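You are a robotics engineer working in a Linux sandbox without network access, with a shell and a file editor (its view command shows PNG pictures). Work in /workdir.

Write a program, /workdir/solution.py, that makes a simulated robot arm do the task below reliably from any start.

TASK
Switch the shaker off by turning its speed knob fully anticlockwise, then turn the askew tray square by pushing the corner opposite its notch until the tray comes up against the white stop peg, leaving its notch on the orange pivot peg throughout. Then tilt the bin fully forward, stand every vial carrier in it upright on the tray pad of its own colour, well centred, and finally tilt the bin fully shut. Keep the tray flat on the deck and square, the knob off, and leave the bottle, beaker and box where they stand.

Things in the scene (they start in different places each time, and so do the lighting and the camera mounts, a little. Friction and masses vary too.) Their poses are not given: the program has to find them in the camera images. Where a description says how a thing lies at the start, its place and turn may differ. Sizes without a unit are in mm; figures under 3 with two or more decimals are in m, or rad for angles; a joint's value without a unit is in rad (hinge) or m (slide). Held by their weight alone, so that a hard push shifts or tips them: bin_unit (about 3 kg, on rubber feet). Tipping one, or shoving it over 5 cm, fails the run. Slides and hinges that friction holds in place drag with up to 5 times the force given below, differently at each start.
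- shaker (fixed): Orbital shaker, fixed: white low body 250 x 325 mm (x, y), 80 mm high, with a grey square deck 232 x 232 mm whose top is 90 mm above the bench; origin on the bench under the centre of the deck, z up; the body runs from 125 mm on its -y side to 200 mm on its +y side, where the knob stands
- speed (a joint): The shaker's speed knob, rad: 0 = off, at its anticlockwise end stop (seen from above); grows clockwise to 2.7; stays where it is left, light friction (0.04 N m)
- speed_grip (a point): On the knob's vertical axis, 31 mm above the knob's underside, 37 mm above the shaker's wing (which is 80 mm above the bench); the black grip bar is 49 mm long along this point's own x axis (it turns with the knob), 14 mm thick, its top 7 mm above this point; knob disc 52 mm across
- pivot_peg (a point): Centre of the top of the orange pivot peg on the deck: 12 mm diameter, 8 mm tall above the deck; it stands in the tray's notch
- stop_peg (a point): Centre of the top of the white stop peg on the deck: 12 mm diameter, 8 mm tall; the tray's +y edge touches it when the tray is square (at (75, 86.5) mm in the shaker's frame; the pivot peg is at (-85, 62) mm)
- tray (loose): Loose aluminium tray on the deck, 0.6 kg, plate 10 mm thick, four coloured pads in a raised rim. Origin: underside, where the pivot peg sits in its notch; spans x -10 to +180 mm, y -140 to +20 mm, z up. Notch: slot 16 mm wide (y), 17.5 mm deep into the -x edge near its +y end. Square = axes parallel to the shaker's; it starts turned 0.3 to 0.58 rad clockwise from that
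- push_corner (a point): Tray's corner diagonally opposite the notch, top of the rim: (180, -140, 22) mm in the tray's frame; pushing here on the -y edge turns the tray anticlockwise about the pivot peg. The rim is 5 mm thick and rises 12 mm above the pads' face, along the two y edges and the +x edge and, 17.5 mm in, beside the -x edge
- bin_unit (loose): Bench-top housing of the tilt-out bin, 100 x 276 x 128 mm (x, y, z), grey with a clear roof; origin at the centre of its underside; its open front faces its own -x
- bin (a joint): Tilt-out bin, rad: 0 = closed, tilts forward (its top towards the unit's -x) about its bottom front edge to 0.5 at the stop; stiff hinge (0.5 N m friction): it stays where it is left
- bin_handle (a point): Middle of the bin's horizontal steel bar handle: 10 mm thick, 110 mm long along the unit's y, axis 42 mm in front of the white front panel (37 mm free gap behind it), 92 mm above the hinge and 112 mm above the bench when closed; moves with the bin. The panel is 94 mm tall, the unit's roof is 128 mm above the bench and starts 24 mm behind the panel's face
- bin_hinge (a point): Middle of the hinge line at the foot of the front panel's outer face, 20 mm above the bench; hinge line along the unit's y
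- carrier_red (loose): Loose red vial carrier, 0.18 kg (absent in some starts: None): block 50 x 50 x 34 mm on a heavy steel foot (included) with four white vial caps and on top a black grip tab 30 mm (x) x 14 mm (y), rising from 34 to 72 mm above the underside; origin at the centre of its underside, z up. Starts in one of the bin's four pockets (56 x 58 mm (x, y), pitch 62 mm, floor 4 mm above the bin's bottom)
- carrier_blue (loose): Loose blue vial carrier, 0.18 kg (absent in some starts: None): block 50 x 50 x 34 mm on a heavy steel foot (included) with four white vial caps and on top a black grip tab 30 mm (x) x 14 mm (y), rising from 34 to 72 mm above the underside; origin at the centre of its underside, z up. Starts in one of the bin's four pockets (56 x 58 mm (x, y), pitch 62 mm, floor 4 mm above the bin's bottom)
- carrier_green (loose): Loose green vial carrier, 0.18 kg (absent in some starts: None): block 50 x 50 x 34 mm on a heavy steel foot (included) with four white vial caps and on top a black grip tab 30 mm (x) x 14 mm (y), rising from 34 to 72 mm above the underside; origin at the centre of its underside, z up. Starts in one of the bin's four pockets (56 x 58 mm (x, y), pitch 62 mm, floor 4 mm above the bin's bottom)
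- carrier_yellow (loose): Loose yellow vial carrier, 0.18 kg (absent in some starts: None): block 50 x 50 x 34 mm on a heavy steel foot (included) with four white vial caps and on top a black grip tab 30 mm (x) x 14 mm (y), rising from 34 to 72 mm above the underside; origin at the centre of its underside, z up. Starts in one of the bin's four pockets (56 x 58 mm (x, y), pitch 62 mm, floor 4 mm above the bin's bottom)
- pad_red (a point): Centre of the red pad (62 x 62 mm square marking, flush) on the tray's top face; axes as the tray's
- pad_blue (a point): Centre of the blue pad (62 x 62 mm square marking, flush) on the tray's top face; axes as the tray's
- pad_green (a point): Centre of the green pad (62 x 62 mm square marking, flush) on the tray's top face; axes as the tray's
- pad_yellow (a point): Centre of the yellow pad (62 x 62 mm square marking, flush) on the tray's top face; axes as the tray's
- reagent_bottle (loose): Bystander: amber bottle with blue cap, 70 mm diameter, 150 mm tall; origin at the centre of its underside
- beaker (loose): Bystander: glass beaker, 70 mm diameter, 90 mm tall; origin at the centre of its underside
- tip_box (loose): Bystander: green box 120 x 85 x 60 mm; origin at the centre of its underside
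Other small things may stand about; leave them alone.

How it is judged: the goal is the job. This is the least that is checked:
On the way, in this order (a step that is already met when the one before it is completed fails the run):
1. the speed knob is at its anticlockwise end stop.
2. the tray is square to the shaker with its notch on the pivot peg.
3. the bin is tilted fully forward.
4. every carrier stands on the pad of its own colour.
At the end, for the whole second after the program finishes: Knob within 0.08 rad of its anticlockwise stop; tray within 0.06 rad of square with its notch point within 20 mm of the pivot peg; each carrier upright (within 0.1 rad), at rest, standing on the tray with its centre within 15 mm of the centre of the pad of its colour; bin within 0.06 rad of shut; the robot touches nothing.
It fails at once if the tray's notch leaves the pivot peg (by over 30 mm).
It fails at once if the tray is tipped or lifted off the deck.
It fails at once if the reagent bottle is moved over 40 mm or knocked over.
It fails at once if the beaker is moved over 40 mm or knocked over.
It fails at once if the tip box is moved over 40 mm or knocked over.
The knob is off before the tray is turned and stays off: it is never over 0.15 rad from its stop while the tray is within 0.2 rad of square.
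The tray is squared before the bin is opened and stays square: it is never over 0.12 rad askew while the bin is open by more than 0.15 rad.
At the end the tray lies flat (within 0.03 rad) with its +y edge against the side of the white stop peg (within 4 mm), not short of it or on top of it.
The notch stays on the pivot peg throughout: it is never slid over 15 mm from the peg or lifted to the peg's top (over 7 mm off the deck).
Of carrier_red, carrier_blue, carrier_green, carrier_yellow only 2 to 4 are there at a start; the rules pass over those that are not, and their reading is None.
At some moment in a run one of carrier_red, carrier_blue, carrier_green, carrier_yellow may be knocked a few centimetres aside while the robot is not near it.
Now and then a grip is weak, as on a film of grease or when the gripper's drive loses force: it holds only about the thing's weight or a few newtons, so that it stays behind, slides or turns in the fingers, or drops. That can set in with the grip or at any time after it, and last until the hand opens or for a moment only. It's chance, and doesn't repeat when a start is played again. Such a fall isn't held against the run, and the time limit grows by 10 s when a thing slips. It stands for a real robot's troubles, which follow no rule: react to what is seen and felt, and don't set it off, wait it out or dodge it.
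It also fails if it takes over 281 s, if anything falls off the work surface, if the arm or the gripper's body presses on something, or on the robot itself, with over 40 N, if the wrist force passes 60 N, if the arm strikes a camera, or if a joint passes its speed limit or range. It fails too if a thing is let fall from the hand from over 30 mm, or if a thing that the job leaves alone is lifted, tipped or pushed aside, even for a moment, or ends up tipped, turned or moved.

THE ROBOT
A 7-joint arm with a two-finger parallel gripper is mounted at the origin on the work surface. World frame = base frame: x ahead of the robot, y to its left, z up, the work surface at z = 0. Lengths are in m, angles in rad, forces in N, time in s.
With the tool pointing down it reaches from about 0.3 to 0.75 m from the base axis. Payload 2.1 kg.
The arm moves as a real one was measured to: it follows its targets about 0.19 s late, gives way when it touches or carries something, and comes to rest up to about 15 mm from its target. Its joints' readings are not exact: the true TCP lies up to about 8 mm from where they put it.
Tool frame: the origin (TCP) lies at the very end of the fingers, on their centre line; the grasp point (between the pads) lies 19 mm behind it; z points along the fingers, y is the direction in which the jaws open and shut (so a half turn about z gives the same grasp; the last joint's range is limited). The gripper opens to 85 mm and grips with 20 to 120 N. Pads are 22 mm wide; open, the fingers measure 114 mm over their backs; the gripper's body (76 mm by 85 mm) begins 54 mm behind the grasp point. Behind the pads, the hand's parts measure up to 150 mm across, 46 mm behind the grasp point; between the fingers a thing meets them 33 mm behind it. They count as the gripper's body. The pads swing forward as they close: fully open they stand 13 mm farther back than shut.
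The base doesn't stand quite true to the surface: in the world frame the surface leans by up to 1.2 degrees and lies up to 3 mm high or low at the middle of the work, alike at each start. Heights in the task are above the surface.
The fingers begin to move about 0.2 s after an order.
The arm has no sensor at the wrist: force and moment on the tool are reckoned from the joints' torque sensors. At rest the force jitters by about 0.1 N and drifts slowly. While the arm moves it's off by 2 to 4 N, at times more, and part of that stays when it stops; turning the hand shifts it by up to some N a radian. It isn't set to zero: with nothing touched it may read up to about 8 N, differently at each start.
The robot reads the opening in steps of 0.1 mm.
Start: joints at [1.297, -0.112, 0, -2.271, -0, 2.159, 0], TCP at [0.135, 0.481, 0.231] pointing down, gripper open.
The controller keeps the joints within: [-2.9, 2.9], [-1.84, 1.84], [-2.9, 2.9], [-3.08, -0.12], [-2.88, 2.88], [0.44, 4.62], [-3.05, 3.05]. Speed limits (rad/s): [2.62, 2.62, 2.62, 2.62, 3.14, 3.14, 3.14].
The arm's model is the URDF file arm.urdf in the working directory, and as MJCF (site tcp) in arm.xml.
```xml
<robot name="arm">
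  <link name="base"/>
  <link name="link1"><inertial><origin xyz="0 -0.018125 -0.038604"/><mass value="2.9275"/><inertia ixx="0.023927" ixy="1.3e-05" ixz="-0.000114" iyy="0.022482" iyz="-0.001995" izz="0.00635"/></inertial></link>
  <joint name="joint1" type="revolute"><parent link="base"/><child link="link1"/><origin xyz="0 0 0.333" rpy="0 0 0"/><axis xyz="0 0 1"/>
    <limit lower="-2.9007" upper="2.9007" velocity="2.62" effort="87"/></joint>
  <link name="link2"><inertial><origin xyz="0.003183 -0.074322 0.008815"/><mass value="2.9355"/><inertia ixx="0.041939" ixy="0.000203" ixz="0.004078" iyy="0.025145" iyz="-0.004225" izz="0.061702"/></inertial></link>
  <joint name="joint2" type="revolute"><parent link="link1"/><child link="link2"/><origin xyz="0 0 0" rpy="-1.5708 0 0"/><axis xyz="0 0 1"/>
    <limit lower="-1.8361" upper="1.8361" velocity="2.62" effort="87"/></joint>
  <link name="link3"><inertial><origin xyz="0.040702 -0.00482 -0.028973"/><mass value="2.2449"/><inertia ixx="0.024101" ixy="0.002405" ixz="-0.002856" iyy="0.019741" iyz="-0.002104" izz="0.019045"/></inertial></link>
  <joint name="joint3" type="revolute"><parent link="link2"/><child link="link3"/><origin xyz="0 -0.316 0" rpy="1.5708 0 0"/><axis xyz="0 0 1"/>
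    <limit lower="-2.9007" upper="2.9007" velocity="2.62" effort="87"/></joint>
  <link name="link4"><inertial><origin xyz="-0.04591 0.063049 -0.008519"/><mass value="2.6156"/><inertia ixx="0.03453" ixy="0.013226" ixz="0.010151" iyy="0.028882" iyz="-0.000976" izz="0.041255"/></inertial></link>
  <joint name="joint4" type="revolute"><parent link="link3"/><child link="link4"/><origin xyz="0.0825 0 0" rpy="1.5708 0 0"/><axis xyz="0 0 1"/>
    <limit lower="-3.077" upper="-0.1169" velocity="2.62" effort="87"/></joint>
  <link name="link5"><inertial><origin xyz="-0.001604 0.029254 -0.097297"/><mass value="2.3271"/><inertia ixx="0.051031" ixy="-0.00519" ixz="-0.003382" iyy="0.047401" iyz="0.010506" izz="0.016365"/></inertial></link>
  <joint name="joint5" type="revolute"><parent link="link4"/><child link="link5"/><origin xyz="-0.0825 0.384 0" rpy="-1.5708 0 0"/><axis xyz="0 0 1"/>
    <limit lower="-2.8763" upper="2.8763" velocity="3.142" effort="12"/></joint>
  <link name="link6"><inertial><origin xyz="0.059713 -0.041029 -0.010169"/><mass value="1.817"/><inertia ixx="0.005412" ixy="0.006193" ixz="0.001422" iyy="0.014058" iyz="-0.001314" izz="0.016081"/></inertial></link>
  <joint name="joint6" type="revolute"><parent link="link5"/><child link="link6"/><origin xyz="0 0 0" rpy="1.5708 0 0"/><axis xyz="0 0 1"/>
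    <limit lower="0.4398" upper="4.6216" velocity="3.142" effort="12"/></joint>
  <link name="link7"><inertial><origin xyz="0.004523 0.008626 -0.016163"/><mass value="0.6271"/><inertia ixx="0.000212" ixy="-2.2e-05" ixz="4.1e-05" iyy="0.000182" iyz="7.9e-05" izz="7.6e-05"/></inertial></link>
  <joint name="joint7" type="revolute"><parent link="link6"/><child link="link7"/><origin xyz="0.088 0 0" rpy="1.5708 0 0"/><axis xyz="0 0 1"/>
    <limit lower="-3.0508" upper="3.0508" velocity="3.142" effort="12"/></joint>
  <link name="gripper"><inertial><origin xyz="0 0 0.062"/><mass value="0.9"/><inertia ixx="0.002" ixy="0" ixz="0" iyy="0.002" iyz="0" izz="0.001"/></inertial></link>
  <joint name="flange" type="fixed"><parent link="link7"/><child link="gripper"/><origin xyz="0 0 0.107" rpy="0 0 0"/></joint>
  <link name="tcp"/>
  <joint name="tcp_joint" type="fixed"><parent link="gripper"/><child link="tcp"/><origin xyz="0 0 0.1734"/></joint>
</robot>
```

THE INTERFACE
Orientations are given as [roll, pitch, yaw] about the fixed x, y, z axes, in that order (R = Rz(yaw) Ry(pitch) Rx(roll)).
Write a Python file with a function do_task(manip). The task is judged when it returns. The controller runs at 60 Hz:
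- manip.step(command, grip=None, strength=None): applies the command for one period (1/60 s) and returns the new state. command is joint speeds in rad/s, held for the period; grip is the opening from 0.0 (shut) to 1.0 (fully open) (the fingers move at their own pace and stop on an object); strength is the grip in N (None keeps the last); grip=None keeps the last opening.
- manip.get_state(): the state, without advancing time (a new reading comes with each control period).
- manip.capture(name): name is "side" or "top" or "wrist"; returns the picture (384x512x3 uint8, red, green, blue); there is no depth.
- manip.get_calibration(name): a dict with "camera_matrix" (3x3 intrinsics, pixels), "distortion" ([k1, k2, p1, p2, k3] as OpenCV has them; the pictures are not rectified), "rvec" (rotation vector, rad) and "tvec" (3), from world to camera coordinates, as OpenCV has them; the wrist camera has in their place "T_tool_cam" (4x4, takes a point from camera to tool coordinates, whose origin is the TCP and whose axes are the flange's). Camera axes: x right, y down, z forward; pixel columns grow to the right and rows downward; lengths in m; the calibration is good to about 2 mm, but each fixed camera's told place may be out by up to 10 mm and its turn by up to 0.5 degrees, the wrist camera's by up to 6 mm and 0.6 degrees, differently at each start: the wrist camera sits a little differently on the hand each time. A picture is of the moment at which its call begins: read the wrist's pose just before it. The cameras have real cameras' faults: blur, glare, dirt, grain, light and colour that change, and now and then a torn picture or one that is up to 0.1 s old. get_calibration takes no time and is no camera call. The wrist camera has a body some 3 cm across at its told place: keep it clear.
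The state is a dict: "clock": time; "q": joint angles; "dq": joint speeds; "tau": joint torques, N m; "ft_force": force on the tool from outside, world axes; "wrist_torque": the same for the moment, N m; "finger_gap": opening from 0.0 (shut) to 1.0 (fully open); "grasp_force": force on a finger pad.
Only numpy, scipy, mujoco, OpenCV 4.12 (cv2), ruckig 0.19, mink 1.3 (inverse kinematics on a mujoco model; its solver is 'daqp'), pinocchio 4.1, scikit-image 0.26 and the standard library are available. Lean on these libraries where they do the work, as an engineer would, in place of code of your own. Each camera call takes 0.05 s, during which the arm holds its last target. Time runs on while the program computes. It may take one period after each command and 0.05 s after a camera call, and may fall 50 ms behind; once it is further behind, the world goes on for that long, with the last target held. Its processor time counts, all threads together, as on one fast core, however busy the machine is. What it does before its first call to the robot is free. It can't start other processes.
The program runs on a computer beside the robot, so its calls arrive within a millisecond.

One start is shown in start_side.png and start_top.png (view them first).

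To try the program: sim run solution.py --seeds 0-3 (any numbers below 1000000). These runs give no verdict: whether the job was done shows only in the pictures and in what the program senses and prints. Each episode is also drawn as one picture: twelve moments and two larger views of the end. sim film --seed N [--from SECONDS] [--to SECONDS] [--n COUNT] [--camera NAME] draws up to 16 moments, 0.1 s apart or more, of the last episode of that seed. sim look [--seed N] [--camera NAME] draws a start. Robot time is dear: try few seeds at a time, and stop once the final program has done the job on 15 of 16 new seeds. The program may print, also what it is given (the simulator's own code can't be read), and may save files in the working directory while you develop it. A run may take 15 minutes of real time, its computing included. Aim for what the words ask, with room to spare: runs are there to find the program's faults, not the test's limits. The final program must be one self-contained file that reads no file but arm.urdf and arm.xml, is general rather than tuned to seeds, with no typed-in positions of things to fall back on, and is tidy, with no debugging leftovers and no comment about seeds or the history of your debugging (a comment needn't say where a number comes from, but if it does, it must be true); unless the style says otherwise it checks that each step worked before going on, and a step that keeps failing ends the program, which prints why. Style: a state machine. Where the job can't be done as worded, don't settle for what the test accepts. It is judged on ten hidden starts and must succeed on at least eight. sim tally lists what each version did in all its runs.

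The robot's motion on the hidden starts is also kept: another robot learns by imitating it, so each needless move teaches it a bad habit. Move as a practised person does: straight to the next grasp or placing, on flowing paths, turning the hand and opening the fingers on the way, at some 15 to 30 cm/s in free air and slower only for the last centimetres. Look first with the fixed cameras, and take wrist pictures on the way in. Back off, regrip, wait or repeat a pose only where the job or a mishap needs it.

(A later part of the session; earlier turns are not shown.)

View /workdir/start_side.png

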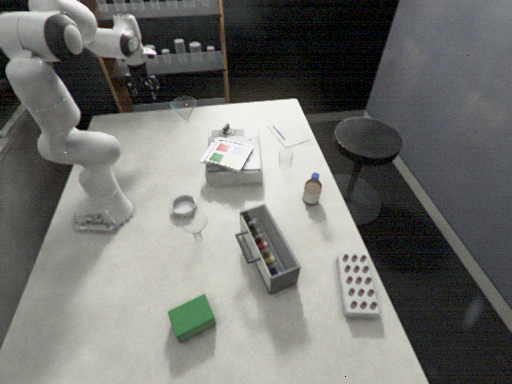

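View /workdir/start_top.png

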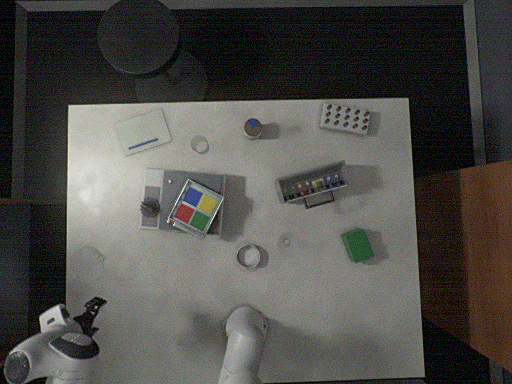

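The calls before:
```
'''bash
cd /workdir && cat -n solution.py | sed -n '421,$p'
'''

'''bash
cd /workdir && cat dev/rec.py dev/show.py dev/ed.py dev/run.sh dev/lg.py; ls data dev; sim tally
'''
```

```text
   421	    `search` is how many pixels the outline may have to be shifted first. Returns p and the share
   422	    of the visible outline that found its edge.
   423	    """
   424	    spread = np.array(spread)
   425	    z = np.zeros(len(spread))
   426	
   427	    def solve(z, edges, normal, trust, tolerance):
   428	        uv = trace(pic, model(z * spread))[0]
   429	        J = np.stack([((trace(pic, model((z + step) * spread))[0] - uv) * normal).sum(1) / 1e-3
   430	                      for step in 1e-3 * np.eye(len(z))], 1)
   431	        wanted = ((edges - uv) * normal).sum(1) + J @ z
   432	        for _ in range(6):
   433	            weight = trust / (1 + ((wanted - J @ z) / tolerance) ** 2)
   434	            z = np.linalg.solve(J.T @ (weight[:, None] * J) + 2 * np.eye(len(z)), J.T @ (weight * wanted))
   435	        return z, wanted - J @ z
   436	
   437	    if search:
   438	        outline = model(z)
   439	        uv, normal = trace(pic, outline)
   440	        k = np.arange(-search, search + 1, 2.5)
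   441	        shifts = np.stack(np.meshgrid(k, k), -1).reshape(-1, 1, 2)
   442	        nearness = 1 - 0.1 * (shifts ** 2).sum((1, 2)) / search ** 2
   443	        shift = shifts[(match(pic, uv + shifts, normal, outline[:, 6:9]) * nearness).argmax()]
   444	        z, _ = solve(z, uv + shift, normal, pic.sees(uv + shift) * 1.0, np.inf)
   445	    for reach in reaches:
   446	        edges, normal, trust, seen = find_edges(pic, model(z * spread), reach)
   447	        z, miss = solve(z, edges, normal, trust, reach / 3)
   448	    return z * spread, (trust * (abs(miss) < 1.2)).sum() / max(seen.sum(), len(seen) / 5)
   449	
   450	
   451	# ------------------------------------------------------------------ the things, in their own frames (mm)
   452	
   453	FINGERS = moved(FLIP, mirrored(
   454	    line((8, 42.5, -14), (-8, 42.5, -14), DARK, 8),
   455	    line((11.5, 42.5, -33), (11.5, 42.5, -17), DARK, 8),
   456	    line((-10.3, 43, -17.3), (-10.3, 48, -17.3), DARK, 6),
   457	    line((-10.3, 44.2, -49), (-10.3, 44.2, -19), LIGHT, 10),
   458	    line((-10.3, 49.6, -27), (-10.3, 49.6, -49), LIGHT, 8),
   459	    line((-10.3, 49, -51.9), (-10.3, 45, -51.9), LIGHT, 4)))
   460	
   461	PIVOT = at(-85, 62, 90)
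   462	KNOB = at(-35, 156, 124)        # top of the grip bar
   463	KNOB_OFF = np.pi                # where the pointer stands when off, in the shaker's frame
   464	SHAKER = np.vstack([
   465	    circle(-85, 62, 98, 6, np.array([1, 0, -1]), 10), circle(75, 86.5, 98, 6, LIGHT, 16),
   466	    circle(-35, 156, 86, 36.5, DARK, 30),
   467	    line((-110, 185, 80), (-110, 127, 80), DARK, 6), line((50, 127, 80), (50, 185, 80), DARK, 6),
   468	    line((-80, 186, 80), (-108, 186, 80), DARK, 4), line((48, 186, 80), (10, 186, 80), DARK, 5),
   469	    line((-108, 126, 80), (-75, 126, 80), DARK, 4), line((10, 126, 80), (48, 126, 80), DARK, 5)])
   470	POINTER = np.vstack([rod((5, 0, 0), (23, 0, 0), 1.5, LIGHT, 8), line((4, 1, 0), (4, -1, 0), LIGHT, 2)])
   471	
   472	PAD = {"red": (54, -27), "blue": (126, -27), "green": (54, -93), "yellow": (126, -93)}
   473	PADS = np.vstack([rectangle(x - 31, x + 31, y - 31, y + 31, 10, TINT[c], 8) for c, (x, y) in PAD.items()])
   474	
   475	# The bin's frame has its origin at the middle of the hinge.
   476	BIN_OPEN = 0.5
   477	ANY_ANGLE = np.linspace(0, BIN_OPEN, 21)
   478	HANDLE = at(-42, 0, 92)
   479	POST = at(-18, 55, 92)      # middle of the post that carries the handle's +y end
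   480	BIN = np.vstack([rod((-42, -52, 92), (-42, 52, 92), 5, DARK, 16),
   481	                 mirrored(rod((-36, 55, 92), (-4, 55, 92), 5, DARK, 7), line((5, 0, 94), (5, 126, 94), LIGHT, 12))])
   482	PANEL_FACE = mirrored(line((0, 130, 90), (0, 130, 10), LIGHT, 8), line((0, 126, 0), (0, 70, 0), LIGHT, 10))
   483	POCKETS = [at(32, y, 4) for y in (93, 31, -31, -93)]
   484	
   485	# The channels in which a carrier's white caps outshine its block.
   486	CAP_LOOK = {"red": (0, 0.5, 0.5), "blue": (0.5, 0.5, 0), "green": (0.5, 0, 0.5), "yellow": (0, 0, 1)}
   487	CARRIER = {c: np.vstack([*[circle(x, y, 36, 7, CAP_LOOK[c], 12) for x in (-16.5, 16.5) for y in (-16.5, 16.5)],
   488	                         rectangle(-15, 15, -7, 7, 72, DARK / 2 - TINT[c] / 2, 3),
   489	                         rectangle(-25, 25, -25, 25, 34, TINT[c], 3)]) for c in PAD}
   490	TAB = at(z=49)      # where the fingertips take a carrier
   491	
   492	# The hand leans this much less than the open bin: leaning fully would straighten the wrist
   493	# into its singularity.
   494	SLANT = 0.3
   495	
   496	
   497	def tilted(hinge, angle):
   498	    return hinge @ frame(pitch=-angle)
   499	
   500	
   501	def hide_hand(pic, hand, gap):
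   502	    for side in (-1, 1):
   503	        inner = side * (gap / 2 - 2)
   504	        pic.hide(hand, (-12, inner, 13 * (gap / 85) ** 2), (12, inner + side * 16, 50))
   505	        pic.hide(hand, (-20, inner, 42), (20, side * 72, 70))
   506	    pic.hide(hand, (-30, -45, 60), (30, 45, 70))
   507	
   508	
   509	def hide_carrier(pic, carrier):
   510	    pic.hide(carrier, (-26, -26, 0), (26, 26, 36))
   511	    pic.hide(carrier, (-16, -8, 34), (16, 8, 72))
   512	
   513	
   514	def hues(rgb):
   515	    """How red, blue, green and yellow (in the order of PAD) each pixel is, whatever its brightness."""
   516	    r, g, b = np.moveaxis(rgb / (rgb.mean(-1, keepdims=True) + 0.05), -1, 0)
   517	    return np.stack([r - np.maximum(g, b), b - np.maximum(r, g), g - np.maximum(r, b), np.minimum(r, g) - b], -1)
   518	
   519	
   520	def pocket_hues(pic, pocket):
   521	    """Hues where a carrier's block would show beside its tab, or None if that is out of view."""
   522	    side = np.sign((np.linalg.inv(pocket) @ pic.pose)[1, 3])
   523	    spots = np.stack(np.meshgrid(np.linspace(-6, 8, 5), side * np.linspace(10, 21, 4), 34), -1).reshape(1, -1, 3)
   524	    uv = pic.project(apply(pocket, spots / 1000))
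   525	    seen = pic.sees(uv)
   526	    return np.median(hues(pic.sample(uv))[seen], axis=0) if seen.mean() > 0.4 else None
   527	
   528	
   529	def search_carrier(pic, colour, guess, reach, turns):
   530	    """The best match for a carrier within `reach` mm of a guess, in its plane: (frame, match)."""
   531	    k = np.arange(-reach, reach + 1, 3.0) / 1000
   532	    shifts = np.stack(np.meshgrid(k, k, 0), -1).reshape(-1, 3)
   533	    centre = apply(guess, (0, 0, 0.04))
   534	    pixels = pic.project(centre + shifts @ guess[:3, :3].T) - pic.project(centre)
   535	    step = np.clip(0.002 * pic.K[0, 0] / apply(pic.view, centre)[2], 0.9, 3)
   536	    best = None, -1
   537	    for turn in turns:
   538	        outline = moved(guess @ frame(yaw=turn), CARRIER[colour])
   539	        uv, normal = trace(pic, outline)
   540	        scores = match(pic, uv + pixels[:, None], normal, outline[:, 6:9], step)
   541	        if scores.max() > best[1]:
   542	            best = guess @ frame(shifts[scores.argmax()], turn), scores.max()
   543	    return best
   544	
   545	
   546	def fit_frame(pic, T, outline, spread, search=0, reaches=(6, 3, 2)):
   547	    """Fit a rigid outline near frame T; `spread` is in mm for x, y, z and in rad for yaw, pitch, roll."""
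   548	    spread = np.array(spread) * [1e-3, 1e-3, 1e-3, 1, 1, 1]
   549	    p, quality = fit(pic, lambda p: moved(nudged(T, p), outline), spread, search, reaches)
   550	    return nudged(T, p), quality
   551	
   552	
   553	def search_tray(pic):
   554	    """The tray's frame, from the four pads in a picture from above."""
   555	    cell, corner = 0.004, frame((0.2, -0.6, 0.1))
   556	    plan = pic.plan(corner, (160, 300), cell)
   557	    shade = plan.mean(2) + 0.1
   558	    tints = {c: cv2.blur(np.clip(plan @ TINT[c].astype(np.float32) / shade, 0, 0.3), (13, 13)) for c in PAD}
   559	    best = -1, None
   560	    for yaw in np.arange(-np.pi, np.pi, 0.1):
   561	        score = 0
   562	        for colour, (x, y) in PAD.items():
   563	            shift = np.c_[np.eye(2), -(frame(yaw=yaw) @ at(x, y))[:2, 3] / cell]
   564	            score = score + np.sqrt(cv2.warpAffine(tints[colour], shift, (160, 300)).clip(0))
   565	        _, top, _, (u, v) = cv2.minMaxLoc(score)
   566	        if top > best[0]:
   567	            best = top, corner @ frame((u * cell, v * cell, -0.01), yaw)
   568	    return best[1]
   569	
   570	
   571	def search_bin(pic):
   572	    """The hinge's frame, from the dark U of the shut bin's handle in a picture from above."""
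   573	    cell, corner = 0.003, frame((0.25, -0.6, 0.112))
   574	    plan = np.log(pic.plan(corner, (190, 380), cell).mean(2) + 0.05)
   575	    u, v = np.meshgrid(*[np.arange(-25, 26) * cell * 1000] * 2)
   576	    found = []
   577	    for yaw in np.arange(-1.3, 1.3, 0.08):
   578	        x, y = u * np.cos(yaw) + v * np.sin(yaw), abs(v * np.cos(yaw) - u * np.sin(yaw))
   579	        distance = np.minimum(np.hypot(x, (y - 55).clip(0)), np.hypot(y - 55, (abs(x - 16) - 16).clip(0)))
   580	        on, beside = np.exp(-(distance / 4) ** 2), np.exp(-((distance - 12) / 4) ** 2) * (x < 30)
   581	        score = cv2.filter2D(plan, -1, beside / beside.sum() - on / on.sum())
   582	        for _ in range(5):
   583	            i, j = cv2.minMaxLoc(score)[3]
   584	            cv2.circle(score, (i, j), 8, 0, -1)
   585	            found.append(corner @ frame((i * cell, j * cell, 0), yaw) @ np.linalg.inv(HANDLE))
   586	    return best_of(pic, lambda hinge: moved(hinge, BIN), found, 1.0)
   587	
   588	
   589	def fit_flat(pic, T, outline):
   590	    """Fit the place and yaw of a thing of known height in a picture from the top camera."""
   591	    return fit_frame(pic, T, outline, (10, 10, 0, 0.1, 0, 0), reaches=(3, 2, 2))
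   592	
   593	
   594	# ------------------------------------------------------------------ the job
   595	
   596	class Job:
   597	    """A state machine: each state is a method that does one step, checks it and returns the next."""
   598	
   599	    def __init__(self, manip):
   600	        self.top, self.wrist = Camera(manip, "top"), Camera(manip, "wrist")
   601	        self.arm = Arm(manip)
   602	        self.tries = {}
   603	        self.bin_angle, self.bin_touched = 0.0, False
   604	        self.pockets = np.zeros((len(POCKETS), len(PAD)))   # the hues seen in each pocket
   605	        self.standing = {}      # the carriers that are out of the bin: colour -> frame
   606	
   607	    def run(self):
   608	        state = self.survey
   609	        while state:
   610	            state = state()
   611	
   612	    def retry(self, state, why, limit=3):
   613	        self.tries[why] = self.tries.get(why, 0) + 1
   614	        if self.tries[why] > limit:
   615	            raise Failure(why)
   616	        print(f"{why}; trying again")
   617	        return state
   618	
   619	    def glance(self):
   620	        """A wrist picture, with the hand masked out."""
   621	        arm = self.arm
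   622	        arm.read(arm.manip.get_state())
   623	        pic = self.wrist.shoot(arm.hand)
   624	        hide_hand(pic, arm.hand, arm.gap)
   625	        return pic
   626	
   627	    def sight(self, measure, what):
   628	        """Measure in wrist pictures, without stopping, until two agree on the place of the thing.
   629	
   630	        measure(picture) returns (frame, quality, ...). Agreement weeds out torn and stale pictures.
   631	        """
   632	        results = []
   633	        for _ in range(10):
   634	            result = measure(self.glance())
   635	            self.arm.wait(0.06)
   636	            if result[1] < 0.4:
   637	                continue
   638	            if any(np.linalg.norm((result[0] - other[0])[:3, 3]) < 0.002 for other in results):
   639	                return result
   640	            results.append(result)
   641	        raise Failure(f"cannot make out {what}")
   642	
   643	    def approach(self, hand, height, drift):
   644	        """Travel to `height` mm up the fingers' axis from `hand`, and go on slowly for `drift` mm."""
   645	        self.arm.go(hand @ at(z=height))
   646	        self.arm.run(0.3)
   647	        self.arm.go(hand @ at(z=height - drift), 0.05)
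   648	        self.arm.wait(0.25)
   649	
   650	    # -------------------------------------------------------------- survey
   651	
   652	    def survey(self):
   653	        pic = self.wrist.shoot(count=2)
   654	        offset, quality = fit(pic, lambda p: moved(frame(p), FINGERS), [0.006] * 3, search=25)
   655	        if quality < 0.4:
   656	            return self.retry(self.survey, "the wrist camera does not show the fingertips")
   657	        self.wrist.mount = frame(-offset) @ self.wrist.mount
   658	
   659	        pic = self.top.shoot(count=2)
   660	        self.tray, tray_quality = fit_flat(pic, search_tray(pic), PADS)
   661	        self.hinge, bin_quality = fit_flat(pic, search_bin(pic), BIN)
   662	        if min(tray_quality, bin_quality) < 0.35:
   663	            return self.retry(self.survey, "the top camera does not show the tray and the bin")
   664	        shakers = [self.tray @ frame(yaw=askew) @ np.linalg.inv(PIVOT) for askew in np.arange(0.25, 0.64, 0.015)]
   665	        self.shaker, _ = fit_flat(pic, best_of(pic, lambda T: moved(T, SHAKER), shakers, 1.0), SHAKER)
   666	        self.read_pockets(pic, self.hinge)
   667	        self.speed = 1.35
   668	        return self.reach_knob
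   669	
   670	    # -------------------------------------------------------------- knob
   671	
   672	    def knob_hand(self, speed):
   673	        return self.shaker @ KNOB @ at(z=-16, yaw=KNOB_OFF - speed)
   674	
   675	    def measure_shaker(self, pic):
   676	        tray = np.linalg.inv(self.shaker) @ self.tray
   677	        def frames(p):
   678	            shaker = nudged(self.shaker @ KNOB, p) @ np.linalg.inv(KNOB)
   679	            return shaker, shaker @ tray @ frame((p[6], p[7], 0), p[8])
   680	        def model(p):
   681	            shaker, tray = frames(p)
   682	            return np.vstack([moved(shaker, SHAKER), moved(tray, PADS)])
   683	        p, quality = fit(pic, model, [0.015, 0.015, 0.008, 0.03, 0.01, 0.01, 0.002, 0.002, 0.03], search=30)
   684	        shaker, seen_tray = frames(p)
   685	        return shaker @ KNOB, quality, seen_tray, self.measure_speed(pic, shaker @ KNOB)
   686	
   687	    @staticmethod
   688	    def measure_speed(pic, knob):
   689	        def pointer(speed, shift=(0, 0)):
   690	            return moved(knob @ frame((*shift, 0), KNOB_OFF - speed), POINTER)
   691	        speed = best_of(pic, pointer, np.arange(-0.2, 2.9, 0.06))
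   692	        p, quality = fit(pic, lambda p: pointer(speed + p[0], p[1:]), [0.1, 0.001, 0.001], reaches=(3, 2))
   693	        return speed + p[0] if quality > 0.4 else None
   694	
   695	    def reach_knob(self):
   696	        arm = self.arm
   697	        arm.opening = 50
   698	        self.approach(self.knob_hand(self.speed), 100, 35)
   699	        knob, _, tray, speed = self.sight(self.measure_shaker, "the shaker")
< truncated lines 280-310 >
...nd speed < 0.05:
   731	                return self.push_tray
   732	            arm.wait(0.15)
   733	        self.speed = self.speed if speed is None else speed
   734	        return self.retry(self.reach_knob, "the knob is not off")
   735	
   736	    # -------------------------------------------------------------- tray
   737	
   738	    def push_tray(self):
   739	        arm = self.arm
   740	        square = self.shaker @ PIVOT
   741	
   742	        def pushing(angle):
   743	            # The fingers creep towards the pivot, so that their friction keeps the notch on its peg.
   744	            return square @ frame(yaw=angle) @ at(162 - 14 * angle, -153, 8, yaw=np.pi / 2)
   745	
   746	        def angle_now():
   747	            x, y = (np.linalg.inv(square) @ arm.hand)[:2, 3]
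   748	            return np.arctan2(y, x) + np.arcsin(0.153 / np.hypot(x, y))
   749	
   750	        arm.opening, arm.strength = 0, 80
   751	        start = yaw_of(np.linalg.inv(square) @ self.tray) - 0.07
   752	        arm.go(pushing(start) @ at(z=65))
   753	        arm.run(0.45)
   754	        arm.go(pushing(start), 0.15)
   755	        arm.run(0.1)
   756	        print('tray', arm.swing(pushing, angle_now, start, 0.0, 0.17, 0.08, give=0.005))
   757	        arm.go(arm.goal @ at(x=-8), 0.1)
   758	        arm.wait(0.15)
   759	        arm.yielding = False
   760	        arm.go(arm.goal @ at(z=85), 0.25)
   761	        arm.run(0.45)
   762	        return self.check_tray
   763	
   764	    def check_tray(self):
   765	        """Look with the top camera once the arm is clear of the tray, on its way to the bin."""
   766	        arm = self.arm
   767	        arm.opening = 34
   768	        arm.go(self.post_hand(0) @ at(z=110))
   769	        arm.run(0.35)
   770	        pic = self.top.shoot()
   771	        shaker, _ = fit_flat(pic, self.shaker, SHAKER)
   772	        trays = [shaker @ PIVOT @ frame(yaw=angle) for angle in np.arange(-0.6, 0.05, 0.04)]
   773	        self.tray_from_top, quality = fit_flat(pic, best_of(pic, lambda T: moved(T, PADS), trays, 1.0), PADS)
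   774	        if quality < 0.5:
   775	            return self.retry(self.check_tray, "the top camera does not show the tray")
   776	        askew = yaw_of(np.linalg.inv(shaker) @ self.tray_from_top)
   777	        print('askew', askew, quality)
   778	        if abs(askew) > 0.035:
   779	            self.tray = self.shaker @ PIVOT @ frame(yaw=askew)
   780	            return self.retry(self.push_tray, "the tray is not square")
   781	        self.tray = self.shaker @ PIVOT
   782	        return self.open_bin
   783	
   784	    # -------------------------------------------------------------- bin
   785	
   786	    def post_hand(self, angle):
   787	        return tilted(self.hinge, angle) @ POST @ at(pitch=SLANT) @ at(z=-14)
   788	
   789	    def measure_bin(self, pic, angles, play):
   790	        """Fit the bin at one of `angles`, its hinge within about `play` mm: (post, quality, hinge, angle)."""
   791	        angle = best_of(pic, lambda a: moved(tilted(self.hinge, a), BIN), angles, 3.0)
   792	
   793	        def frames(p):
   794	            hinge = self.hinge @ frame(p[:3], p[3], 0, p[4])
   795	            return hinge, tilted(hinge, angle + p[5])
   796	
   797	        from_front = (np.linalg.inv(tilted(self.hinge, angle)) @ pic.pose)[0, 3] < -0.08
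   798	        outline = np.vstack([BIN, PANEL_FACE]) if from_front else BIN
   799	        spread = [play / 1000, play / 1000, play / 2000, 0.04, 0.008, 0.1 if len(angles) > 1 else 0.003]
   800	        p, quality = fit(pic, lambda p: moved(frames(p)[1], outline), spread, search=min(5 * play, 30))
   801	        hinge, bin_frame = frames(p)
   802	        if quality > 0.5:
   803	            self.read_pockets(pic, bin_frame)
   804	        return bin_frame @ POST, quality, hinge, angle + p[5]
   805	
   806	    def read_pockets(self, pic, bin_frame):
   807	        for number, pocket in enumerate(POCKETS):
   808	            seen = pocket_hues(pic, bin_frame @ pocket)
   809	            if seen is not None:
   810	                self.pockets[number] = seen
   811	
   812	    def in_bin(self):
   813	        """The carriers seen in the bin, in the order of PAD: colour -> pocket number."""
   814	        strongest = np.where(self.pockets == self.pockets.max(1, keepdims=True), self.pockets, 0)
   815	        return {colour: strongest[:, k].argmax() for k, colour in enumerate(PAD)
   816	                if colour not in self.standing and strongest[:, k].max() > 0.14}
   817	
   818	    def tilt_bin(self, stop, load):
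   819	        """Turn the bin to an end stop; True if it got there.
   820	
   821	        The hinge is stiff enough for a pull or push on the bar to tip or shove the unit. A firm
   822	        grip along one of the bar's posts lets the wrist turn the bin instead, while `load`
   823	        (N, in the unit's axes) helps it along and keeps the unit on its feet.
   824	        """
   825	        arm = self.arm
   826	        arm.opening = 34
   827	        self.approach(self.post_hand(self.bin_angle), 110, 35)
   828	        angles, play = (ANY_ANGLE, 3) if self.bin_touched else ([0.0], 12)
   829	        _, q, self.hinge, start = self.sight(lambda pic: self.measure_bin(pic, angles, play), "the bin")
   830	        arm.go(self.post_hand(start) @ at(z=25), 0.15)
   831	        arm.run(0.3)
   832	        arm.go(self.post_hand(start), 0.08)
   833	        arm.run(0.1)
   834	        self.bin_angle, self.bin_touched = start, True
   835	        if 3 < arm.grasp(120) < 13:
   836	            def bearing():
   837	                x, _, z = (np.linalg.inv(self.hinge) @ arm.hand @ at(z=14))[:3, 3]
   838	                return np.arctan2(-x, z)
   839	            offset = start - bearing()
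   840	            self.bin_angle = arm.swing(self.post_hand, lambda: bearing() + offset, start, stop, 0.093, 0.04,
   841	                                       give=0.0018, load=self.hinge[:3, :3] @ load)
   842	        print('bin', q, start, self.bin_angle, arm.gap)
   843	        arm.release(34)
   844	        arm.go(arm.goal @ at(z=75), 0.2)
   845	        arm.run(0.35)
   846	        reached, self.bin_angle = abs(self.bin_angle - stop) < 0.055, np.clip(self.bin_angle, 0, BIN_OPEN)
   847	        return reached
   848	
   849	    def open_bin(self):
   850	        if not self.tilt_bin(BIN_OPEN, load=(-3, 0, -2)):
   851	            return self.retry(self.open_bin, "the bin did not come fully forward")
   852	        return self.choose
   853	
   854	    def shut_bin(self):
   855	        if not self.tilt_bin(0.0, load=(4, 0, -11)):
   856	            return self.retry(self.shut_bin, "the bin did not shut")
   857	        return self.check_shut
   858	
   859	    def check_shut(self):
   860	        self.arm.go(self.hinge @ at(-30, 20, 200), 0.2)
   861	        self.arm.run(0.15)
   862	        _, q, self.hinge, self.bin_angle = self.sight(lambda pic: self.measure_bin(pic, ANY_ANGLE, 4), "the bin")
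   863	        print('angle', q, self.bin_angle)
   864	        if self.bin_angle > 0.04:
   865	            return self.retry(self.shut_bin, "the bin did not shut")
   866	        self.watch_tray()
   867	        return self.choose
   868	
   869	    # -------------------------------------------------------------- carriers
   870	
   871	    def pad(self, colour):
   872	        return self.tray @ at(*PAD[colour], 10)
   873	
   874	    def misplacement(self, colour):
   875	        return np.linalg.norm((self.pad(colour) - self.standing[colour])[:3, 3])
   876	
   877	    def blocked(self, colour):
   878	        """Whether another carrier stands in the way on this colour's pad."""
   879	        for other, carrier in self.standing.items():
   880	            relative = np.linalg.inv(self.pad(colour)) @ carrier
   881	            if other != colour and (abs(relative[:2, 3]) < 0.029 + 0.025 * abs(relative[:2, :2]).sum(1)).all():
   882	                return True
   883	        return False
   884	
   885	    def watch_tray(self):
   886	        """See from the top camera whether a carrier has been knocked off its pad's centre."""
   887	        pic = self.top.shoot()
   888	        to_top = self.tray_from_top @ np.linalg.inv(self.tray)
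   889	        for colour, carrier in self.standing.items():
   890	            found, quality = fit_flat(pic, to_top @ carrier, CARRIER[colour])
   891	            print('top', colour, (np.linalg.inv(to_top @ carrier) @ found)[:2, 3] * 1000, round(quality, 2))
   892	            if quality < 0.6 or np.linalg.norm((found - to_top @ carrier)[:3, 3]) > 0.005:
   893	                found, score = search_carrier(pic, colour, to_top @ carrier, 54, np.arange(-1.5, 1.6, 0.3))
   894	                found, quality = fit_flat(pic, found, CARRIER[colour])
   895	                print('  moved', colour, (np.linalg.inv(to_top @ carrier) @ found)[:2, 3] * 1000, yaw_of(np.linalg.inv(carrier) @ found), round(score, 2), round(quality, 2))
   896	                self.standing[colour] = np.linalg.inv(to_top) @ found
   897	
   898	    def choose(self):
   899	        """Strays come first, then the carriers in the bin, far pads before near ones."""
   900	        strays = [colour for colour in self.standing if self.misplacement(colour) > 0.007]
   901	        todo = sorted(strays, key=self.blocked) + list(self.in_bin())
   902	        print(self.pockets.max(1).round(2), todo)
   903	        if todo:
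   904	            self.colour = todo[0]
   905	            return self.pick_stray if strays else self.pick_from_bin
   906	        if self.bin_angle > 0.04:
   907	            return self.shut_bin
   908	        self.arm.run()
   909	        return None
   910	
   911	    def pick_from_bin(self):
   912	        arm, colour = self.arm, self.colour
   913	        number = self.in_bin()[colour]
   914	        pocket = tilted(self.hinge, BIN_OPEN) @ POCKETS[number]
   915	        grip = TAB @ at(pitch=SLANT)
   916	
   917	        def measure(pic):
   918	            _, quality, hinge, angle = self.measure_bin(pic, ANY_ANGLE, 3)
   919	            carrier, seen = fit_frame(pic, tilted(hinge, angle) @ POCKETS[number], CARRIER[colour],
   920	                                      (3, 4, 0.5, 0.04, 0.01, 0.01), search=13)
   921	            return carrier, min(quality, seen), angle
   922	
   923	        arm.opening = 30
   924	        self.approach(pocket @ grip, 105, 35)
   925	        carrier, quality, self.bin_angle = self.sight(measure, f"the {colour} carrier")
   926	        print('pick', colour, quality, self.bin_angle, (np.linalg.inv(pocket) @ carrier)[:3, 3] * 1000)
   927	        if self.bin_angle < BIN_OPEN - 0.045:
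   928	            return self.retry(self.open_bin, "the bin did not come fully forward")
   929	        self.pockets[number] = 0
   930	        return self.take(carrier, grip, 112)
   931	
   932	    def pick_stray(self):
   933	        arm, colour = self.arm, self.colour
   934	        guess = self.standing.pop(colour)
   935	        guess = guess @ frame(yaw=wrap(yaw_of(guess), np.pi) - yaw_of(guess))
   936	
   937	        def measure(pic):
   938	            found, _ = search_carrier(pic, colour, guess, 15, np.arange(-0.45, 0.5, 0.15))
   939	            return fit_frame(pic, found, CARRIER[colour], (4, 4, 3, 0.1, 0.03, 0.03))
   940	
   941	        arm.opening = 30
   942	        self.approach(guess @ TAB, 100, 35)
   943	        carrier, _ = self.sight(measure, f"the {colour} carrier")
   944	        return self.take(carrier, TAB, 20)
   945	
   946	    def take(self, carrier, grip, lift):
   947	        """Grip a carrier by its tab and draw it `lift` mm along its own axis."""
   948	        arm = self.arm
   949	        arm.go(carrier @ grip @ at(z=25), 0.15)
   950	        arm.run(0.3)
   951	        arm.go(carrier @ grip, 0.08)
   952	        arm.run(0.1)
   953	        arm.grasp(60)
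   954	        self.source, self.held = carrier, np.linalg.inv(arm.hand) @ carrier
   955	        self.held[1, 3] = 0
   956	        arm.go(frame(lift / 1000 * carrier[:3, 2]) @ arm.goal, 0.18)
   957	        arm.wait(0.3)
   958	        arm.yielding = False
   959	        arm.run(0.3)
   960	        self.watch_tray()
   961	        return self.place
   962	
   963	    def measure_pad(self, pic, colour, carriers):
   964	        for carrier in carriers:
   965	            hide_carrier(pic, carrier)
   966	        outline = moved(np.linalg.inv(at(*PAD[colour], 10)), PADS)
   967	        return fit_frame(pic, self.pad(colour), outline, (6, 6, 3, 0.015, 0.003, 0.003), search=15)
   968	
   969	    def place(self):
   970	        arm, colour = self.arm, self.colour
   971	
   972	        def measure(pic):
   973	            hand = pic.pose @ np.linalg.inv(self.wrist.mount)
   974	            carrier, seen = fit_frame(pic, hand @ self.held, CARRIER[colour], (4, 1, 4, 0.01, 0.05, 0.01), search=10)
   975	            pad, quality = self.measure_pad(pic, colour, [carrier, *self.standing.values()])
   976	            return pad, min(quality, seen), np.linalg.inv(hand) @ carrier
   977	
   978	        over = self.pad(colour) @ at(z=88) @ np.linalg.inv(self.held)
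   979	        arm.go(frame(UP * (over - arm.goal)[2, 3]) @ arm.goal, 0.2)
   980	        arm.go(over)
   981	        arm.run(0.3)
   982	        arm.go(frame(-0.035 * UP) @ over, 0.05)
   983	        arm.wait(0.25)
   984	        pad, quality, held = self.sight(measure, f"the {colour} pad")
   985	        print('place', quality, (pad - self.pad(colour))[:3, 3] * 1000, (np.linalg.inv(self.held) @ held)[:3, 3] * 1000, (np.linalg.inv(self.held) @ held)[0, 2], arm.gap)
   986	        self.tray, self.held = pad @ np.linalg.inv(at(*PAD[colour], 10)), held
   987	        arm.go(pad @ at(z=6) @ np.linalg.inv(held), 0.13)
   988	        arm.run(0.2)
   989	        arm.go(pad @ at(z=-12) @ np.linalg.inv(held), 0.025)
   990	        carrying = arm.force[2]
   991	        arm.run(until=lambda: arm.force[2] - carrying > 2.5 and arm.velocity[2] > -0.008)
   992	        print('down', (np.linalg.inv(pad) @ arm.hand @ held)[:3, 3] * 1000)
   993	        arm.relax()
   994	        arm.release(30)
   995	        arm.go(frame(0.07 * UP) @ arm.goal, 0.2)
   996	        arm.run(0.3)
   997	        pic = self.glance()
   998	        carrier, seen = fit_frame(pic, pad, CARRIER[colour], (6, 6, 1, 0.05, 0.01, 0.01), search=15)
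   999	        seen_pad, quality = self.measure_pad(pic, colour, [carrier, *self.standing.values()])
  1000	        self.standing[colour] = pad @ np.linalg.inv(seen_pad) @ carrier
  1001	        print('stands', (np.linalg.inv(seen_pad) @ carrier)[:3, 3] * 1000, seen, quality)
  1002	        return self.choose
  1003	
  1004	
  1005	def do_task(manip):
  1006	    try:
  1007	        Job(manip).run()
  1008	    except Failure as failure:
  1009	        print(f"Stopped: {failure}")
```

```text
import sys, pickle, traceback, numpy as np
sys.path.insert(0,'.'); sys.dont_write_bytecode=True
import solution as S
np.set_printoptions(precision=1,legacy="1.25",suppress=True,linewidth=200)
def do_task(m, patch=None):
    log=[];pics=[];fits=[];J=[]
    st=S.Arm.step
    def step(a):
        st(a); s=a.state
        f=sys._getframe(1); names=[]
        while f and f.f_code.co_name!='do_task': names.append(f.f_code.co_name); f=f.f_back
        log.append(dict(s,hand=a.hand,lag=a.lag,push=a.push,force=a.force.copy(),torque=a.torque.copy(),target=a.target.copy(),trim=a.trim,vel=a.velocity,where='/'.join(names[-2::-1])))
    S.Arm.step=step
    sh=S.Camera.shoot
    def shoot(c,*a,**k):
        t=m.get_state()['clock']; p=sh(c,*a,**k); p.t=t; p.name=c.name; pics.append(p); return p
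    S.Camera.shoot=shoot
    ft=S.fit
    def fit(pic,model,*a,**k):
        p,q=ft(pic,model,*a,**k); fits.append((pics.index(pic),sys._getframe(2).f_code.co_name,p,q,model(p))); return p,q
    S.fit=fit
    ini=S.Job.__init__
    def init(j,mm): ini(j,mm); J.append(j)
    S.Job.__init__=init
    import builtins
    S.print=lambda *a:builtins.print('[%.1f]'%m.get_state()["clock"],*[round(float(x),3) if isinstance(x,float) else x for x in a])
    if patch: patch(S)
    try: S.do_task(m)
    except Exception: traceback.print_exc(file=sys.stdout)
    tag='%06d'%(abs(m.get_calibration('top')['rvec'][2])*1e8%1e6); print('TAG',tag)
    for p in pics: p.rgb=p.rgb.astype(np.float16)
    pickle.dump(dict(log=log,pics=pics,fits=fits,job={k:v for k,v in J[0].__dict__.items() if isinstance(v,(np.ndarray,float,dict,list))},mount=J[0].wrist.mount),open('data/t_%s.pkl'%tag,'wb'))
import sys; sys.path.insert(0,'/workdir'); sys.dont_write_bytecode=True
from solution import *
import pickle,time
np.set_printoptions(precision=3,suppress=True,linewidth=200)
def show(pic,outline=None,box=(0,0,512,384),k=1,gamma=.7,text='',mask=True):
    u0,v0,u1,v1=[int(b) for b in box]; im=np.ascontiguousarray((np.clip(pic.rgb/1.2,0,1)**gamma*255).astype(np.uint8)[...,::-1])
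    if mask: cv2.drawContours(im,cv2.findContours(pic.clear,cv2.RETR_LIST,cv2.CHAIN_APPROX_SIMPLE)[0],-1,(0,140,255),1)
    c=cv2.getRectSubPix(im,(u1-u0,v1-v0),((u0+u1-1)/2,(v0+v1-1)/2))
    c=cv2.resize(c,None,fx=k,fy=k,interpolation=cv2.INTER_CUBIC)
    if outline is not None:
        uv,n=trace(pic,outline); t,_,w,seen=find_edges(pic,outline,2)
        for p,m,ww,s in zip(uv,n,w,seen):
            p=(p.clip(-999,999)-[u0,v0]+.5)*k-.5; d=m[::-1]*[1,-1]*2
            cv2.line(c,((p-d)*16).astype(int),((p+d)*16).astype(int),(0,255,0) if ww>.5 else (255,0,255) if s else (255,200,0),1,cv2.LINE_AA,4)
    cv2.putText(c,text,(3,14),0,.5,(0,0,255),1)
    return c
def grid(o,n,f='/tmp/a.png'):
    o=list(o)+[np.zeros_like(o[0])]*(-len(o)%n); cv2.imwrite(f,np.vstack([np.hstack(o[i:i+n]) for i in range(0,len(o),n)]))
def load(s):
    d=pickle.load(open(f'/workdir/data/run_{s}.pkl','rb'))
    for p in d['pics']: p.rgb=p.rgb.astype(np.float32)
    return d
def shown(d,i,**k):
    F=[f for f in d['fits'] if f[0]==i]; p=d['pics'][i]
    return show(p,np.vstack([f[4] for f in F]) if F else None,text='%d t=%.1f '%(i,p.t)+' '.join('%.2f'%f[3] for f in F[:8]),**k)
class Fake:
    def __init__(s,d): s.d=d; s.i=0
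    def get_calibration(s,n): return s.d[n+'_cal']
    def capture(s,n): s.i+=1; return s.d[n][s.i%3]
    def get_state(s): return s.d['state']
if __name__=='__main__':
    d=load(sys.argv[1]); a,b=(int(x) for x in sys.argv[2:4]); n=int(sys.argv[4]) if len(sys.argv)>4 else 4
    grid([shown(d,i,k=3.8/n) for i in range(a,min(b,len(d['pics'])))],n); print(len(d['pics']))
s=open('/workdir/solution.py').read()
def rep(a,b):
    global s
    assert s.count(a)==1,(s.count(a),a)
    s=s.replace(a,b)
def between(a,b,new):
    global s
    i=s.index(a); j=s.index(b,i); s=s[:i]+new+s[j:]
def save(): open('/workdir/solution.py','w').write(s)
#!/bin/bash
cd /workdir; sim run ${2:-dev/rec.py} --seeds $1 > /tmp/o.txt; grep -v TAG /tmp/o.txt; awk '/^seed/{s=$2; sub(":","",s)} /TAG/{print "mv data/t_"$2".pkl data/run_"s".pkl"}' /tmp/o.txt | sh
from show import *
d=load(sys.argv[1]); a,b=float(sys.argv[2]),float(sys.argv[3]); st=int(sys.argv[4]); np.set_printoptions(precision=1)
L=[l for l in d['log'] if a<=l['clock']<=b]
for l in L[::st]: print('%.2f'%l['clock'],l['hand'][:3,3]*1e3,'y%.2f v%3.0f'%(yaw_of(l['hand']),1e3*np.linalg.norm(l['vel'][:3])),'lag',l['lag']*1e3,'F',l['force'],'tz%.2f'%l['torque'][2],'push%.1f gap%.1f gf%.0f'%(np.linalg.norm(l['push']),l['finger_gap']*85,l['grasp_force']),l['where'][-28:])
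data:
p1_491.pkl
run_0.pkl
run_1.pkl
run_2.pkl
run_3.pkl
run_4.pkl
run_5.pkl
run_6.pkl
start_0.pkl
start_1.pkl
start_10.pkl
start_11.pkl
start_12.pkl
start_13.pkl
start_14.pkl
start_15.pkl
start_16.pkl
start_17.pkl
start_18.pkl
start_19.pkl
start_2.pkl
start_20.pkl
start_21.pkl
start_22.pkl
start_23.pkl
start_3.pkl
start_4.pkl
start_5.pkl
start_6.pkl
start_7.pkl
start_8.pkl
start_9.pkl

dev:
arm.py
arm0.py
binonly.py
coarse.py
ed.py
fing.py
ident.py
kin.py
lg.py
m2.py
m3.py
meas.py
mom.py
mom2.py
ortho.py
p0.py
p1.py
plant.py
post.py
rec.py
run.sh
show.py
tsurvey.py
tune.py
vis.py
viz.py
version 1, dev/p0.py: 2 runs, on seeds 0-1; peak wrist force 0 N, highest fall 0 mm, largest shift of a thing to be left alone 0 mm
version 2, dev/p0.py: 24 runs, on seeds 0-23; peak wrist force 0 N, highest fall 0 mm, largest shift of a thing to be left alone 0 mm
version 3, dev/p1.py: 1 runs, on seeds 4; peak wrist force 1 N, highest fall 0 mm, largest shift of a thing to be left alone 0 mm
version 4, dev/rec.py: 1 runs, on seeds 4; peak wrist force 22 N, highest fall 0 mm, largest shift of a thing to be left alone 0 mm
version 5, dev/rec.py: 1 runs, on seeds 4; peak wrist force 22 N, highest fall 1 mm, largest shift of a thing to be left alone 0 mm
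version 6, dev/binonly.py: 4 runs, on seeds 3-6; peak wrist force 21 N, highest fall 0 mm, largest shift of a thing to be left alone 0 mm
version 7, dev/post.py: 2 runs, on seeds 4-5; peak wrist force 19 N, highest fall 0 mm, largest shift of a thing to be left alone 0 mm
version 8, dev/rec.py: 4 runs, on seeds 0-3; peak wrist force 19 N, highest fall 1 mm, largest shift of a thing to be left alone 0 mm
The program as it stands hasn't run.
```

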